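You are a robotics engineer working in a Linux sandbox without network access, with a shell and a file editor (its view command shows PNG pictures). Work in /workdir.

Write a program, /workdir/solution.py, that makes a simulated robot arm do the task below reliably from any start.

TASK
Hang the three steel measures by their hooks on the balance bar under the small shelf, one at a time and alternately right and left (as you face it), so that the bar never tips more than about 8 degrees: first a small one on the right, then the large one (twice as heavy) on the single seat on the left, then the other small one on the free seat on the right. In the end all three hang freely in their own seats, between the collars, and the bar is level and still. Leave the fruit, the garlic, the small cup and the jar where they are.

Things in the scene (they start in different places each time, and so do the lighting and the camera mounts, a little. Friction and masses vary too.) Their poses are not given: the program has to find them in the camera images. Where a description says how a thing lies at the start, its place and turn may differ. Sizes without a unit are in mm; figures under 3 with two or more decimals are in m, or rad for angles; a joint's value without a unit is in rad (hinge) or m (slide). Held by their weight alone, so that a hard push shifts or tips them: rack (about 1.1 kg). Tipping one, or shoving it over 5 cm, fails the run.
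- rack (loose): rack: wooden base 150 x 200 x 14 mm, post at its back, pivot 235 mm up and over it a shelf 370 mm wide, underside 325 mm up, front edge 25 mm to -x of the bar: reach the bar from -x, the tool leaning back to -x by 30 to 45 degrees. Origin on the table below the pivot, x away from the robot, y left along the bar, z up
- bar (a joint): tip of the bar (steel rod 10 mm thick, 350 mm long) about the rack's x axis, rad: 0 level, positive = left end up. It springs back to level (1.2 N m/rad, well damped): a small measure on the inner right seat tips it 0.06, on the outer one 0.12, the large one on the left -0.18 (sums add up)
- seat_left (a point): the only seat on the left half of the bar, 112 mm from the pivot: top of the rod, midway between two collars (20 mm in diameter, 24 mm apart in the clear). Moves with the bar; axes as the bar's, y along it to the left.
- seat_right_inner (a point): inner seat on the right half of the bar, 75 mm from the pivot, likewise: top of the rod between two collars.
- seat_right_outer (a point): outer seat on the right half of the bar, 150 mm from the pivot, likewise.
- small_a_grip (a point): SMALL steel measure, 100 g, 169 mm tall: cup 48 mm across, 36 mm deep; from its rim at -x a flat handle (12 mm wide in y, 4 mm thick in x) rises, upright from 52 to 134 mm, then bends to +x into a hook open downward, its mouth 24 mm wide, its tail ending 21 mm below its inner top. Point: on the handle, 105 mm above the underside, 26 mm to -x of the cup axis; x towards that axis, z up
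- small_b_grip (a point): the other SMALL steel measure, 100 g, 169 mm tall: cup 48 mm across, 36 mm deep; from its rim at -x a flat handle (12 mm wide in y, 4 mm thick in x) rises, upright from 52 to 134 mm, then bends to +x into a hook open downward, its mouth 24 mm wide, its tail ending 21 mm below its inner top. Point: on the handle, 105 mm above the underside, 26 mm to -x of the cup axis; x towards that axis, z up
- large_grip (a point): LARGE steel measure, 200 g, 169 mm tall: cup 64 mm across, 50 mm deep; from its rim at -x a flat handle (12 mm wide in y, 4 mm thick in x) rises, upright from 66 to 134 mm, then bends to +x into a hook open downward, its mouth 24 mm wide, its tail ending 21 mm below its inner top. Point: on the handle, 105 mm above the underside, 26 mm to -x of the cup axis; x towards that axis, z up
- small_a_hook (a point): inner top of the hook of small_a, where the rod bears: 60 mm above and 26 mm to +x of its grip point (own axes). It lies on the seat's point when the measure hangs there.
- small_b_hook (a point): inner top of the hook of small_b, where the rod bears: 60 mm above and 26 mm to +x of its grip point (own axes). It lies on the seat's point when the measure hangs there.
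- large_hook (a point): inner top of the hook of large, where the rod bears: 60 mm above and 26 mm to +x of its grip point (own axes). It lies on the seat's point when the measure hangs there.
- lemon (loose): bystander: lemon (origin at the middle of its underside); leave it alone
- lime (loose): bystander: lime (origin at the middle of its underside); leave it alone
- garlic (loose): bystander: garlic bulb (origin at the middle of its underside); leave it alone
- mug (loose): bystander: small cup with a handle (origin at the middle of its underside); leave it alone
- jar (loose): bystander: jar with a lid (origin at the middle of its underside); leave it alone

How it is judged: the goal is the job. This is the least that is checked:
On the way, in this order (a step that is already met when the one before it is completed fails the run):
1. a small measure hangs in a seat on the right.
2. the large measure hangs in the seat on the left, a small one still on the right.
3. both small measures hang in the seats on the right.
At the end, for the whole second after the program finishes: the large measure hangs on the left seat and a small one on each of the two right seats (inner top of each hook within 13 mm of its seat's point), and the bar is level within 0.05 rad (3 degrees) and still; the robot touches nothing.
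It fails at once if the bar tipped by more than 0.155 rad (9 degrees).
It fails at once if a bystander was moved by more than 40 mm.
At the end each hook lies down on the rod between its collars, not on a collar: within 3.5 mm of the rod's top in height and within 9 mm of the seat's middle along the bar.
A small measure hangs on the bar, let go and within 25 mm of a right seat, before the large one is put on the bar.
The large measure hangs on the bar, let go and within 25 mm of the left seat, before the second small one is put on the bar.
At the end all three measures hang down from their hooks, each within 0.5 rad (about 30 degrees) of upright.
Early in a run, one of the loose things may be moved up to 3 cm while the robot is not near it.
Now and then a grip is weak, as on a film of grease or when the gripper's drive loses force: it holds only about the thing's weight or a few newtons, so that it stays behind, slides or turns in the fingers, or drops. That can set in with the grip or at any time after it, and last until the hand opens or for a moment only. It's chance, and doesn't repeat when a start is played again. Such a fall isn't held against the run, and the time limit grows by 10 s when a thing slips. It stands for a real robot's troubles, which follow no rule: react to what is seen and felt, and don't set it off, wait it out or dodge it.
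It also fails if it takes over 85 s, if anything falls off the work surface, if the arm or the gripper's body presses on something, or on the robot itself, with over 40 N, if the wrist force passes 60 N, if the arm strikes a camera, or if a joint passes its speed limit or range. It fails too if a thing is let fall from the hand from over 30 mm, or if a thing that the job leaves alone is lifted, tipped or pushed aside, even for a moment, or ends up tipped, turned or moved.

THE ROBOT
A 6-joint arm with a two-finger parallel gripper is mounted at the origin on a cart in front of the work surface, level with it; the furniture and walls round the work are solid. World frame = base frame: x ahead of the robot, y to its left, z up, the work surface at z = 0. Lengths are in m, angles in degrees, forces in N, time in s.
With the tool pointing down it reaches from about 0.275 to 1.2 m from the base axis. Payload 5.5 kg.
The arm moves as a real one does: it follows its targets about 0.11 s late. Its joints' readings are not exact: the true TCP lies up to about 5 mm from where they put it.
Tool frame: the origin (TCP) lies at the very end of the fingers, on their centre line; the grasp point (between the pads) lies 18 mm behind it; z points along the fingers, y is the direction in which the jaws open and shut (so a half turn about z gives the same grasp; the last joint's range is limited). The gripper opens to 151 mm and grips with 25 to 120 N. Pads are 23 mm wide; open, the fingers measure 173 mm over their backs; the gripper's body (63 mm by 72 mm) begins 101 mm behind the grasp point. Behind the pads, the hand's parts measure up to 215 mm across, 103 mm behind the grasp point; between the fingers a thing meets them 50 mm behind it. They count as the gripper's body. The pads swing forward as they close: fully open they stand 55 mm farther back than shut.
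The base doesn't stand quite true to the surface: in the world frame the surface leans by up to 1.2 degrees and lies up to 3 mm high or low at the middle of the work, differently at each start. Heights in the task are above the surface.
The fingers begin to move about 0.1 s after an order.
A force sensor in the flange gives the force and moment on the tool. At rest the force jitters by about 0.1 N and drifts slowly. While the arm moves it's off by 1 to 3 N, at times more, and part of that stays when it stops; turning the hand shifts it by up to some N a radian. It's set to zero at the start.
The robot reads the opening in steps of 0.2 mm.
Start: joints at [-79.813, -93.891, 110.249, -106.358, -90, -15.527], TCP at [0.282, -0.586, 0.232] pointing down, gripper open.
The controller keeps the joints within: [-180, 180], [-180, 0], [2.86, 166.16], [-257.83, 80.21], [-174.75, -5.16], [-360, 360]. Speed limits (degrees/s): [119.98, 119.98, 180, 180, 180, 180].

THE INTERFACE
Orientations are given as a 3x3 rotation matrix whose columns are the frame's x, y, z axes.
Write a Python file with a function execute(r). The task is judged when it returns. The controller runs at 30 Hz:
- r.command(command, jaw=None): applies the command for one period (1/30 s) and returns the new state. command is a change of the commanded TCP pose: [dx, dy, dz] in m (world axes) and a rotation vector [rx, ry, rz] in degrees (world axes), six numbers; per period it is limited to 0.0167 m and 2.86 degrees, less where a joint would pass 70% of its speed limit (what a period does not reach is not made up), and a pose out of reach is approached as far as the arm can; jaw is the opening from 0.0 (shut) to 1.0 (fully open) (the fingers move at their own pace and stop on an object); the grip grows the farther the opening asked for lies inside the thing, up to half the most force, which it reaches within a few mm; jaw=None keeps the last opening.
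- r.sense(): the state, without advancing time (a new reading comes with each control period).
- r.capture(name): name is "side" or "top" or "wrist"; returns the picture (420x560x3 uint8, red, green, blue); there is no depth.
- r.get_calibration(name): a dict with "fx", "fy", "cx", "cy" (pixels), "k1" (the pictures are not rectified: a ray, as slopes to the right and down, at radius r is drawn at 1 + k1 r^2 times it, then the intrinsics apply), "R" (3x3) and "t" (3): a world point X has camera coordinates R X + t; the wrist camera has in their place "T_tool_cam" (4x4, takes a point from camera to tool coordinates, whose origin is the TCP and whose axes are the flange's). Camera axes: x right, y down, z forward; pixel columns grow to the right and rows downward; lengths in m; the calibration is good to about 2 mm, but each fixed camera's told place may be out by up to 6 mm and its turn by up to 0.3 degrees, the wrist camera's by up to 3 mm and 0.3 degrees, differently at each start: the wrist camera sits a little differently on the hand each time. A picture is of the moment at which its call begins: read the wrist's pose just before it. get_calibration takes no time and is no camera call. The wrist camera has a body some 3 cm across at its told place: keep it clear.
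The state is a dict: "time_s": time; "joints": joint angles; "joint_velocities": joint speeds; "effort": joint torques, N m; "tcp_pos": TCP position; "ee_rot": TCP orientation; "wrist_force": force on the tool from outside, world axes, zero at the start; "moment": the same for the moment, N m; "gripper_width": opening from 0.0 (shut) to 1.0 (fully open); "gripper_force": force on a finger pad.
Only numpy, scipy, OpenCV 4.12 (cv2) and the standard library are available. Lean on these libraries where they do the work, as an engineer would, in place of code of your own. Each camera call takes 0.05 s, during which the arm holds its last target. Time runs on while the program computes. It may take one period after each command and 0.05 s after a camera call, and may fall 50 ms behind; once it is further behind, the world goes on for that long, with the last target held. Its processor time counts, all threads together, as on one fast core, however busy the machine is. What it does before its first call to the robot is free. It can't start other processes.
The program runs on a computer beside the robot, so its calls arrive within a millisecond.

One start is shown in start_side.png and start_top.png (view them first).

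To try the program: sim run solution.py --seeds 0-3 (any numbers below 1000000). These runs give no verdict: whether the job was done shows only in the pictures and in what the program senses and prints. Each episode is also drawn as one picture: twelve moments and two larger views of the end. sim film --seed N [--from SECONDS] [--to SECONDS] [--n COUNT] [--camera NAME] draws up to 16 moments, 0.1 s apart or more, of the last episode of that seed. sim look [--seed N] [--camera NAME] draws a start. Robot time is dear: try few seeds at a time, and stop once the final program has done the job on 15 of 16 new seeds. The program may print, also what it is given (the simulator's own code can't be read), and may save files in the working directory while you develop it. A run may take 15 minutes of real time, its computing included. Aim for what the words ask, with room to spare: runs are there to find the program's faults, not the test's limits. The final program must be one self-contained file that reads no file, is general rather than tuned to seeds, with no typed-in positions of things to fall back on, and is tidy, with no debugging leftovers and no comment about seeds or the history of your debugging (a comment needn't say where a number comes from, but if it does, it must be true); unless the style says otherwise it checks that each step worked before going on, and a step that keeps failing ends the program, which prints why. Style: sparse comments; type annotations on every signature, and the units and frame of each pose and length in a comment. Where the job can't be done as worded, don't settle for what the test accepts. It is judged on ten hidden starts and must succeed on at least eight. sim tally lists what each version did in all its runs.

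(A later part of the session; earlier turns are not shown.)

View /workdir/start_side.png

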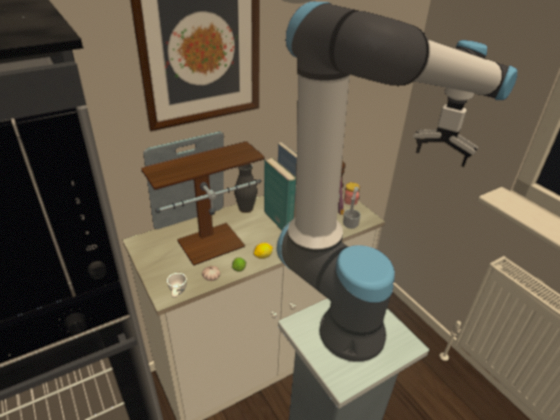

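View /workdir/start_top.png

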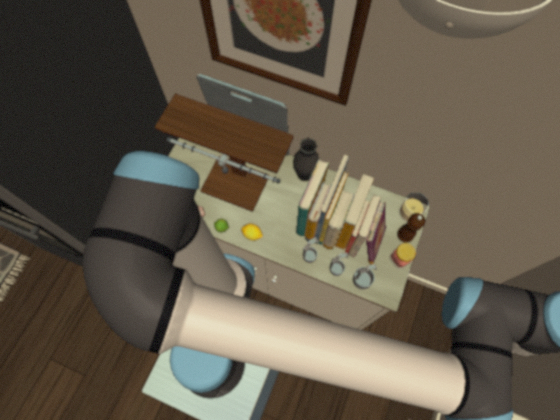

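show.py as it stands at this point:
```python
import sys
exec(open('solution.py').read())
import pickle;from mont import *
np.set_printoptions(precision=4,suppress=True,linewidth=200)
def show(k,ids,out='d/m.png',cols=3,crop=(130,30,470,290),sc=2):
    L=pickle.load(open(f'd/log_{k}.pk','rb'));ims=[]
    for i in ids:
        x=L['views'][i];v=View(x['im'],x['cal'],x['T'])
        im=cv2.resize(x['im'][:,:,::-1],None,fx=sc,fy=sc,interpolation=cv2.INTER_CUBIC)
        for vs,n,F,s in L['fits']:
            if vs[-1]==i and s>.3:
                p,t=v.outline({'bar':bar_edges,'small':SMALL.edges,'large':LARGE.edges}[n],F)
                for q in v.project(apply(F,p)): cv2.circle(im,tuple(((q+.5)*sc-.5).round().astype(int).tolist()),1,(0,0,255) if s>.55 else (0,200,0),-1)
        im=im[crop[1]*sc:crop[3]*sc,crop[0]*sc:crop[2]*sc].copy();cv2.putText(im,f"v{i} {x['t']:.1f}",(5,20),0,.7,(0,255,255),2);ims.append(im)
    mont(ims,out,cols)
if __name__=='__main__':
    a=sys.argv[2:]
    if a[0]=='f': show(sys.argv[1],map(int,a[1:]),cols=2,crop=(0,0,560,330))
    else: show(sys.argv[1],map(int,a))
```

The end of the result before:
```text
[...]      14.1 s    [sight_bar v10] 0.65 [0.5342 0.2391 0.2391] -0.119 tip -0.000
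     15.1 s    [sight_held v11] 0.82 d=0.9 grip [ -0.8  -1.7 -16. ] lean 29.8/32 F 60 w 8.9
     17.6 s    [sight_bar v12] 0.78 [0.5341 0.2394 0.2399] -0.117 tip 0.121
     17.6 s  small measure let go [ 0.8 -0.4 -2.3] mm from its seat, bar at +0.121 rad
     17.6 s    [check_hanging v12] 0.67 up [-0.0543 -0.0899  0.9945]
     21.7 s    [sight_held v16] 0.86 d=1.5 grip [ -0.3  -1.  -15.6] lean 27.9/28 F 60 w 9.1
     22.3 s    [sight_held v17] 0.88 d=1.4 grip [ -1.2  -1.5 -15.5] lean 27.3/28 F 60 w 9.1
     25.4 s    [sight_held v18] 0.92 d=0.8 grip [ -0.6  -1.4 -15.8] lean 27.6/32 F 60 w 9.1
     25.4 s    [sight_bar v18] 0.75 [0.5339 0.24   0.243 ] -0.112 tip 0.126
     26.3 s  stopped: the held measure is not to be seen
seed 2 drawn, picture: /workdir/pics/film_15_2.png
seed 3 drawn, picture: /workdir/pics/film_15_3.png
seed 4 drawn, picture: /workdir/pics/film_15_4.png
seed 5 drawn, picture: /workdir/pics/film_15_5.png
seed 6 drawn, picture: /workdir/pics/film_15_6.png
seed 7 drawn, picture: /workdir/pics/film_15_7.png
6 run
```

```bash
cd /workdir; cat > lg.py <<'E'
import sys,pickle,numpy as np
np.set_printoptions(precision=3,suppress=True,linewidth=200)
L=pickle.load(open(f'd/log_{sys.argv[1]}.pk','rb'))
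for s,c,h in L['st']:
    if float(sys.argv[2])<s['time_s']<float(sys.argv[3]): print(f"{s['time_s']:.2f} F{s['gripper_force']:5.1f} w{s['gripper_width']*151:5.1f}",s['tcp_pos'],s['wrist_force'].round(1),s['moment'].round(2))
E
python3 lg.py 199155 10.9 13; python3 lg.py 200770 11.6 13.8;python3 show.py 200770 9 10 11 12 17 18; sim film --seed 5 --from 11.3 --to 13.8 --n 12 --camera wrist
```

View /workdir/d/m.png

```text
10.96 F  0.0 w 36.1 [ 0.403 -0.224  0.082] [-1.3  1.4 -0.5] [0.81 0.57 0.07]
10.99 F  0.0 w 36.1 [ 0.403 -0.224  0.082] [-1.2  1.1 -0.7] [0.82 0.57 0.07]
11.03 F  0.0 w 36.1 [ 0.403 -0.224  0.082] [-1.3  1.4 -0.7] [0.8  0.58 0.07]
11.06 F  0.0 w 32.3 [ 0.403 -0.224  0.082] [-1.2  1.1 -0.8] [0.8  0.56 0.07]
11.09 F  0.0 w 27.0 [ 0.403 -0.224  0.082] [-1.3  1.2 -0.8] [0.81 0.56 0.06]
11.12 F  0.0 w 21.7 [ 0.403 -0.224  0.082] [-1.2  1.2 -0.9] [0.8  0.58 0.07]
11.16 F  0.0 w 16.4 [ 0.403 -0.224  0.082] [-1.1  1.3 -0.9] [0.8  0.56 0.07]
11.19 F 14.7 w 11.1 [ 0.403 -0.224  0.082] [-0.4  5.1  3.1] [1.49 0.21 0.28]
11.22 F 60.3 w  9.1 [ 0.403 -0.225  0.082] [-1.   0.7  0.8] [0.63 0.48 0.05]
11.26 F 60.7 w  9.1 [ 0.403 -0.225  0.082] [-1.7  1.6  2.9] [0.6  0.46 0.05]
11.29 F 60.6 w  9.1 [ 0.403 -0.225  0.082] [-1.6  1.5  2.7] [0.63 0.45 0.06]
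11.32 F 60.6 w  9.1 [ 0.403 -0.225  0.082] [-1.4  1.4  2.5] [0.61 0.47 0.05]
11.41 F 60.4 w  9.1 [ 0.403 -0.225  0.082] [-1.1  1.6  2.3] [0.66 0.35 0.07]
11.44 F 60.4 w  9.1 [ 0.403 -0.225  0.082] [-1.1  1.5  1.8] [0.67 0.36 0.08]
11.47 F 19.4 w 11.1 [ 0.403 -0.224  0.082] [-1.4  1.5 -1.5] [0.89 0.51 0.08]
11.51 F  6.4 w 11.7 [ 0.403 -0.224  0.082] [-1.2  1.3 -1.9] [0.86 0.55 0.07]
11.54 F  4.2 w 11.7 [ 0.403 -0.224  0.082] [-1.2  1.1 -1.8] [0.87 0.56 0.08]
11.57 F  3.6 w 11.7 [ 0.403 -0.224  0.082] [-0.9  1.4 -2.1] [0.89 0.56 0.08]
11.61 F  3.4 w 11.9 [ 0.403 -0.224  0.083] [-0.6  1.8 -2. ] [0.89 0.54 0.08]
11.64 F  3.4 w 11.9 [ 0.403 -0.224  0.085] [-1.1  1.3 -1.7] [0.85 0.57 0.07]
11.68 F  3.4 w 11.9 [ 0.403 -0.224  0.086] [-1.   1.  -1.9] [0.86 0.56 0.08]
11.71 F  3.4 w 11.9 [ 0.403 -0.224  0.088] [-1.2  0.9 -1.5] [0.85 0.55 0.07]
11.74 F  3.3 w 11.9 [ 0.403 -0.224  0.091] [-1.1  0.8 -2.2] [0.8  0.57 0.07]
11.78 F  3.3 w 11.9 [ 0.403 -0.224  0.092] [-1.4  0.8 -1.2] [0.8  0.57 0.07]
11.81 F  3.3 w 11.9 [ 0.403 -0.224  0.094] [-1.6  1.  -1.3] [0.8  0.56 0.08]
11.84 F  3.4 w 11.9 [ 0.403 -0.224  0.095] [-0.9  1.  -0.8] [0.81 0.55 0.07]
11.88 F  3.4 w 11.9 [ 0.403 -0.224  0.096] [-1.   0.6 -1. ] [0.8  0.55 0.07]
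11.91 F  3.4 w 11.9 [ 0.403 -0.224  0.096] [-1.1  0.9 -1.5] [0.82 0.55 0.07]
11.94 F  3.4 w 11.9 [ 0.403 -0.224  0.097] [-1.   1.3 -1.7] [0.81 0.55 0.08]
11.97 F  3.4 w 11.9 [ 0.403 -0.224  0.097] [-0.9  1.4 -1.6] [0.83 0.54 0.08]
12.01 F  3.4 w 11.9 [ 0.403 -0.224  0.097] [-0.9  1.5 -1.8] [0.85 0.53 0.07]
12.09 F  3.4 w 11.9 [ 0.403 -0.224  0.097] [-0.9  1.3 -1.8] [0.84 0.53 0.07]
12.12 F  3.4 w 11.9 [ 0.403 -0.224  0.097] [-0.8  1.3 -1.9] [0.84 0.5  0.08]
12.16 F  3.4 w 11.9 [ 0.403 -0.224  0.097] [-0.9  1.1 -2. ] [0.84 0.53 0.1 ]
12.19 F  3.4 w 11.9 [ 0.403 -0.224  0.097] [-0.6  1.3 -2.1] [0.87 0.52 0.07]
12.22 F  3.4 w 11.9 [ 0.403 -0.224  0.098] [-0.4  1.5 -2.3] [0.9  0.53 0.08]
12.26 F  3.4 w 11.9 [ 0.403 -0.224  0.099] [-0.8  1.4 -2.8] [0.88 0.55 0.06]
12.29 F  3.4 w 11.9 [ 0.403 -0.224  0.102] [-1.1  1.7 -3.4] [0.92 0.57 0.08]
12.32 F  3.4 w 11.9 [ 0.403 -0.224  0.105] [-1.7  1.8 -3.2] [0.91 0.54 0.09]
12.36 F  3.2 w 11.9 [ 0.402 -0.224  0.11 ] [-0.4  1.6 -3.8] [0.94 0.56 0.1 ]
12.39 F  2.9 w 11.9 [ 0.402 -0.224  0.116] [-0.3  0.6 -3.3] [0.9  0.56 0.09]
12.43 F  2.5 w 11.9 [ 0.402 -0.224  0.123] [-0.6  1.1 -3.7] [0.89 0.55 0.08]
12.46 F  2.1 w 11.9 [ 0.401 -0.224  0.132] [-0.7  1.5 -3.2] [0.89 0.54 0.09]
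12.49 F  1.9 w 11.9 [ 0.401 -0.224  0.141] [-1.   1.5 -2.3] [0.85 0.53 0.09]
12.53 F  2.0 w 11.7 [ 0.4   -0.224  0.151] [-0.7  0.5 -3. ] [0.83 0.55 0.09]
12.56 F  0.0 w  9.3 [ 0.399 -0.224  0.162] [-1.2  1.4 -2.8] [0.81 0.51 0.09]
12.59 F  0.0 w  1.5 [ 0.398 -0.224  0.173] [-1.   1.2 -1.8] [0.78 0.55 0.07]
11.61 F 60.0 w  8.6 [0.524 0.018 0.103] [-0.7  2.  -0.3] [ 0.93  1.84 -0.  ]
11.64 F 59.9 w  8.6 [0.524 0.018 0.103] [-0.6  2.  -0.5] [0.94 1.87 0.  ]
11.68 F 60.0 w  8.6 [0.524 0.018 0.103] [-0.8  1.5 -0.4] [0.93 1.88 0.  ]
11.71 F 60.0 w  8.6 [0.524 0.018 0.103] [-0.5  1.6 -0.4] [ 0.94  1.89 -0.  ]
11.79 F 60.0 w  8.6 [0.523 0.018 0.103] [-0.3  1.8 -0.3] [0.94 1.89 0.01]
11.82 F 60.0 w  8.6 [0.523 0.018 0.103] [-0.4  1.5 -0.5] [ 0.95  1.91 -0.  ]
11.86 F 60.0 w  8.6 [0.523 0.018 0.103] [-0.3  1.6 -0.7] [0.96 1.93 0.01]
11.89 F 60.0 w  8.6 [0.523 0.018 0.104] [-0.4  1.4 -1. ] [0.97 1.93 0.02]
11.93 F 60.0 w  8.6 [0.523 0.018 0.105] [-0.3  1.6 -1.1] [0.98 1.96 0.01]
11.96 F 60.0 w  8.6 [0.523 0.018 0.106] [-0.2  1.8 -1.2] [1.01 1.99 0.03]
11.99 F 60.0 w  8.6 [0.523 0.018 0.108] [-0.3  1.6 -1.6] [1.03 1.99 0.03]
12.03 F 60.0 w  8.6 [0.522 0.018 0.111] [ 0.1  1.6 -2.8] [1.07 2.01 0.04]
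12.06 F 60.0 w  8.6 [0.521 0.018 0.116] [ 0.2  1.8 -2.8] [1.05 1.97 0.04]
12.09 F 60.0 w  8.6 [0.52  0.018 0.122] [-0.2  2.2 -2.4] [1.04 1.95 0.04]
12.12 F 60.0 w  8.6 [0.518 0.018 0.129] [ 1.4  1.5 -3.3] [1.02 1.87 0.06]
12.16 F 60.0 w  8.6 [0.516 0.018 0.137] [ 1.   2.3 -2.2] [1.01 1.83 0.06]
12.19 F 60.0 w  8.6 [0.513 0.018 0.145] [ 1.7  0.6 -0.9] [0.99 1.8  0.06]
12.22 F 60.0 w  8.6 [0.509 0.018 0.154] [ 2.3  0.4 -0.9] [0.97 1.79 0.04]
12.26 F 60.0 w  8.6 [0.505 0.018 0.164] [ 1.3  0.7 -1. ] [0.96 1.77 0.05]
12.29 F 60.0 w  8.6 [0.5   0.018 0.174] [ 0.5  0.7 -0.4] [0.94 1.79 0.04]
12.32 F 60.0 w  8.6 [0.496 0.018 0.183] [ 0.3  1.9 -0.1] [0.94 1.83 0.02]
12.36 F 59.9 w  8.6 [0.49  0.018 0.193] [-0.3  2.4 -0.1] [0.95 1.84 0.02]
12.39 F 59.9 w  8.6 [0.485 0.018 0.203] [-0.1  2.  -0.1] [0.96 1.85 0.01]
12.43 F 59.9 w  8.6 [0.48  0.018 0.212] [-0.5  2.8  0.2] [0.96 1.87 0.01]
12.46 F 59.9 w  8.6 [0.474 0.018 0.222] [ 0.2  0.5 -0.1] [ 0.98  1.88 -0.  ]
12.49 F 59.9 w  8.6 [0.469 0.018 0.231] [ 0.1 -0.1 -0.5] [ 0.96  1.87 -0.01]
12.53 F 59.9 w  8.6 [0.464 0.018 0.241] [-0.1 -0.  -0.7] [ 0.92  1.86 -0.03]
12.56 F 60.0 w  8.6 [0.459 0.018 0.25 ] [-0.4  0.6  0.2] [ 0.87  1.85 -0.06]
12.59 F 60.0 w  8.6 [0.454 0.019 0.259] [-1.   0.  -0.3] [ 0.85  1.86 -0.07]
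12.62 F 60.0 w  8.6 [0.449 0.02  0.268] [-1.3 -0.8  1.5] [ 0.78  1.84 -0.12]
12.66 F 60.0 w  8.6 [0.445 0.021 0.275] [-0.6 -0.1  2. ] [ 0.74  1.84 -0.13]
12.69 F 60.0 w  8.6 [0.441 0.023 0.282] [-1.4 -0.2  2.5] [ 0.71  1.84 -0.15]
12.72 F 60.0 w  8.6 [0.438 0.026 0.287] [-0.2 -0.1  2.9] [ 0.73  1.82 -0.15]
12.76 F 60.0 w  8.6 [0.436 0.03  0.291] [-1.2  0.7  3.1] [ 0.77  1.8  -0.12]
12.79 F 60.0 w  8.6 [0.435 0.033 0.294] [-1.4  2.1  2.9] [ 0.84  1.83 -0.06]
12.82 F 60.0 w  8.6 [0.434 0.037 0.294] [-1.4  3.1  3. ] [ 0.91  1.8  -0.  ]
12.86 F 60.0 w  8.6 [0.435 0.041 0.294] [-1.5  4.1  2.6] [0.99 1.84 0.05]
12.89 F 60.0 w  8.6 [0.436 0.045 0.291] [-1.9  4.   1.8] [1.04 1.85 0.1 ]
12.93 F 60.0 w  8.6 [0.437 0.048 0.288] [-2.1  3.7  1.8] [1.05 1.87 0.15]
12.96 F 60.0 w  8.6 [0.439 0.05  0.283] [-0.8  2.8  1.7] [1.03 1.91 0.15]
12.99 F 60.0 w  8.6 [0.442 0.051 0.278] [-0.9  2.9  1.4] [0.94 1.95 0.13]
13.03 F 60.0 w  8.6 [0.445 0.053 0.272] [-1.6  3.3  1.5] [0.87 2.   0.08]
13.06 F 60.0 w  8.6 [0.448 0.053 0.266] [-0.8  2.4  0.8] [0.79 2.03 0.07]
13.09 F 60.0 w  8.6 [0.451 0.053 0.259] [-0.8  2.8  0.3] [0.68 2.07 0.04]
13.12 F 60.0 w  8.6 [0.455 0.054 0.252] [-0.7  2.7  1.1] [0.58 2.09 0.03]
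13.16 F 60.0 w  8.6 [0.458 0.054 0.246] [0.3 1.9 0.1] [0.49 2.11 0.02]
13.19 F 60.0 w  8.6 [0.462 0.054 0.239] [-0.2  0.8 -0.7] [0.42 2.12 0.01]
13.22 F 58.5 w  8.6 [0.465 0.053 0.232] [-0.7  1.8 -0.7] [0.36 2.07 0.02]
13.26 F 54.0 w  8.6 [0.469 0.053 0.226] [-0.7  4.4 -0.1] [0.28 2.13 0.  ]
13.29 F 21.5 w 10.6 [0.472 0.053 0.22 ] [-0.3  2.9 -0.6] [ 0.2   2.14 -0.01]
13.32 F  9.7 w 11.5 [0.475 0.053 0.214] [-0.2  2.6 -1.4] [ 0.11  2.08 -0.  ]
13.36 F 32.7 w  9.5 [0.478 0.053 0.209] [-2.   1.6 -2.1] [-0.04  2.87 -0.12]
13.39 F 64.8 w  7.3 [0.48  0.053 0.205] [ 0.5  1.7 -1.9] [-0.02  2.1  -0.07]
13.43 F 64.8 w  7.3 [0.482 0.053 0.202] [-0.5  1.1 -1.3] [-0.09  2.12 -0.07]
13.46 F 64.8 w  7.3 [0.483 0.053 0.199] [-0.3  1.  -0.9] [-0.11  2.18 -0.07]
13.49 F 64.8 w  7.3 [0.484 0.053 0.197] [-0.5  1.7 -1.2] [-0.11  2.16 -0.05]
13.53 F 64.8 w  7.3 [0.485 0.053 0.196] [-0.5  1.9 -0.8] [-0.09  2.15 -0.06]
13.56 F 64.8 w  7.3 [0.485 0.053 0.195] [-0.8  1.9 -0.6] [-0.09  2.14 -0.03]
13.59 F 64.8 w  7.3 [0.486 0.053 0.195] [-1.4  1.5 -0.8] [-0.09  2.15 -0.03]
13.62 F 64.7 w  7.3 [0.486 0.053 0.195] [-0.8  1.9 -0.2] [-0.08  2.12 -0.02]
13.66 F 64.7 w  7.3 [0.486 0.053 0.195] [-0.7  2.3 -0.1] [-0.06  2.12 -0.  ]
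13.69 F 64.7 w  7.3 [0.486 0.053 0.195] [-0.8  2.2 -0.1] [-0.06  2.13  0.  ]
13.72 F 64.7 w  7.3 [0.486 0.053 0.195] [-0.9  2.2 -0.4] [-0.06  2.14  0.01]
picture: /workdir/pics/part_0_5.png
```

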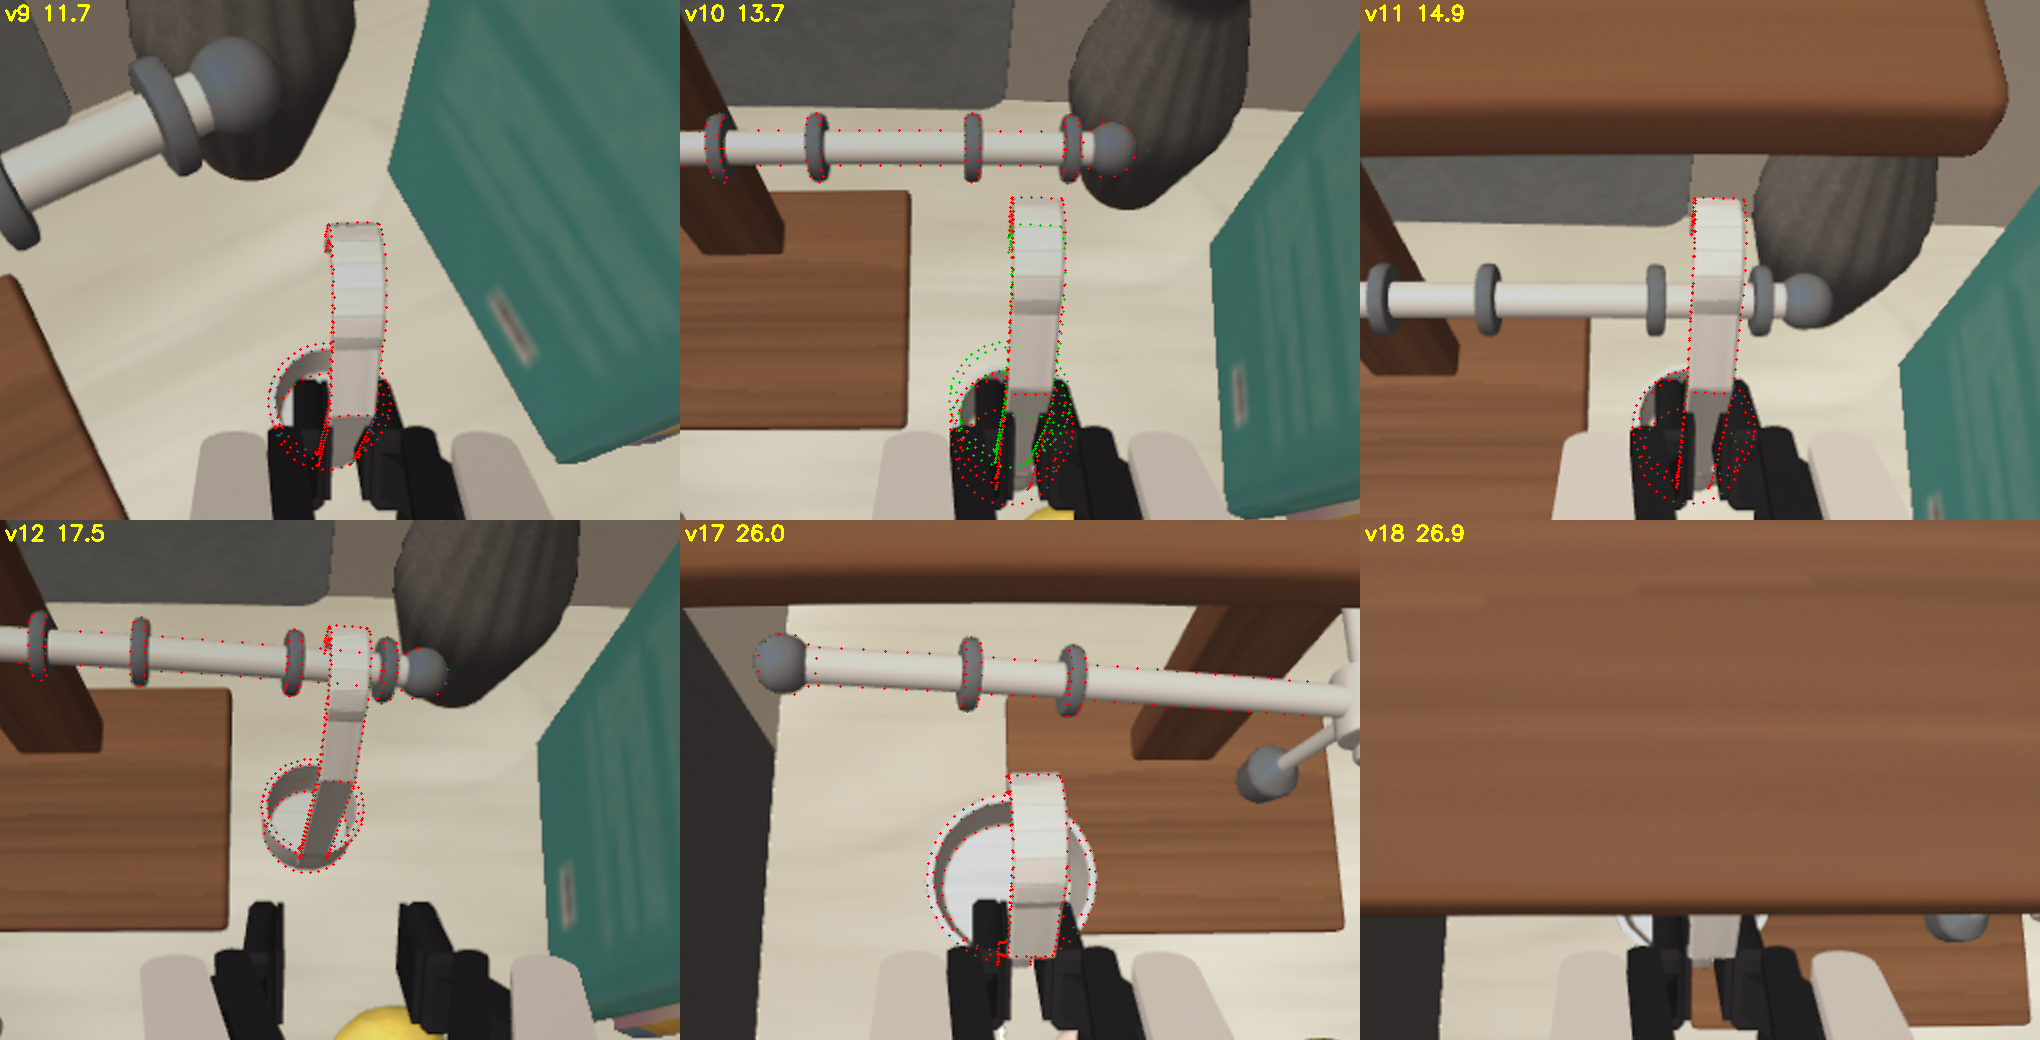

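View /workdir/pics/part_0_5.png

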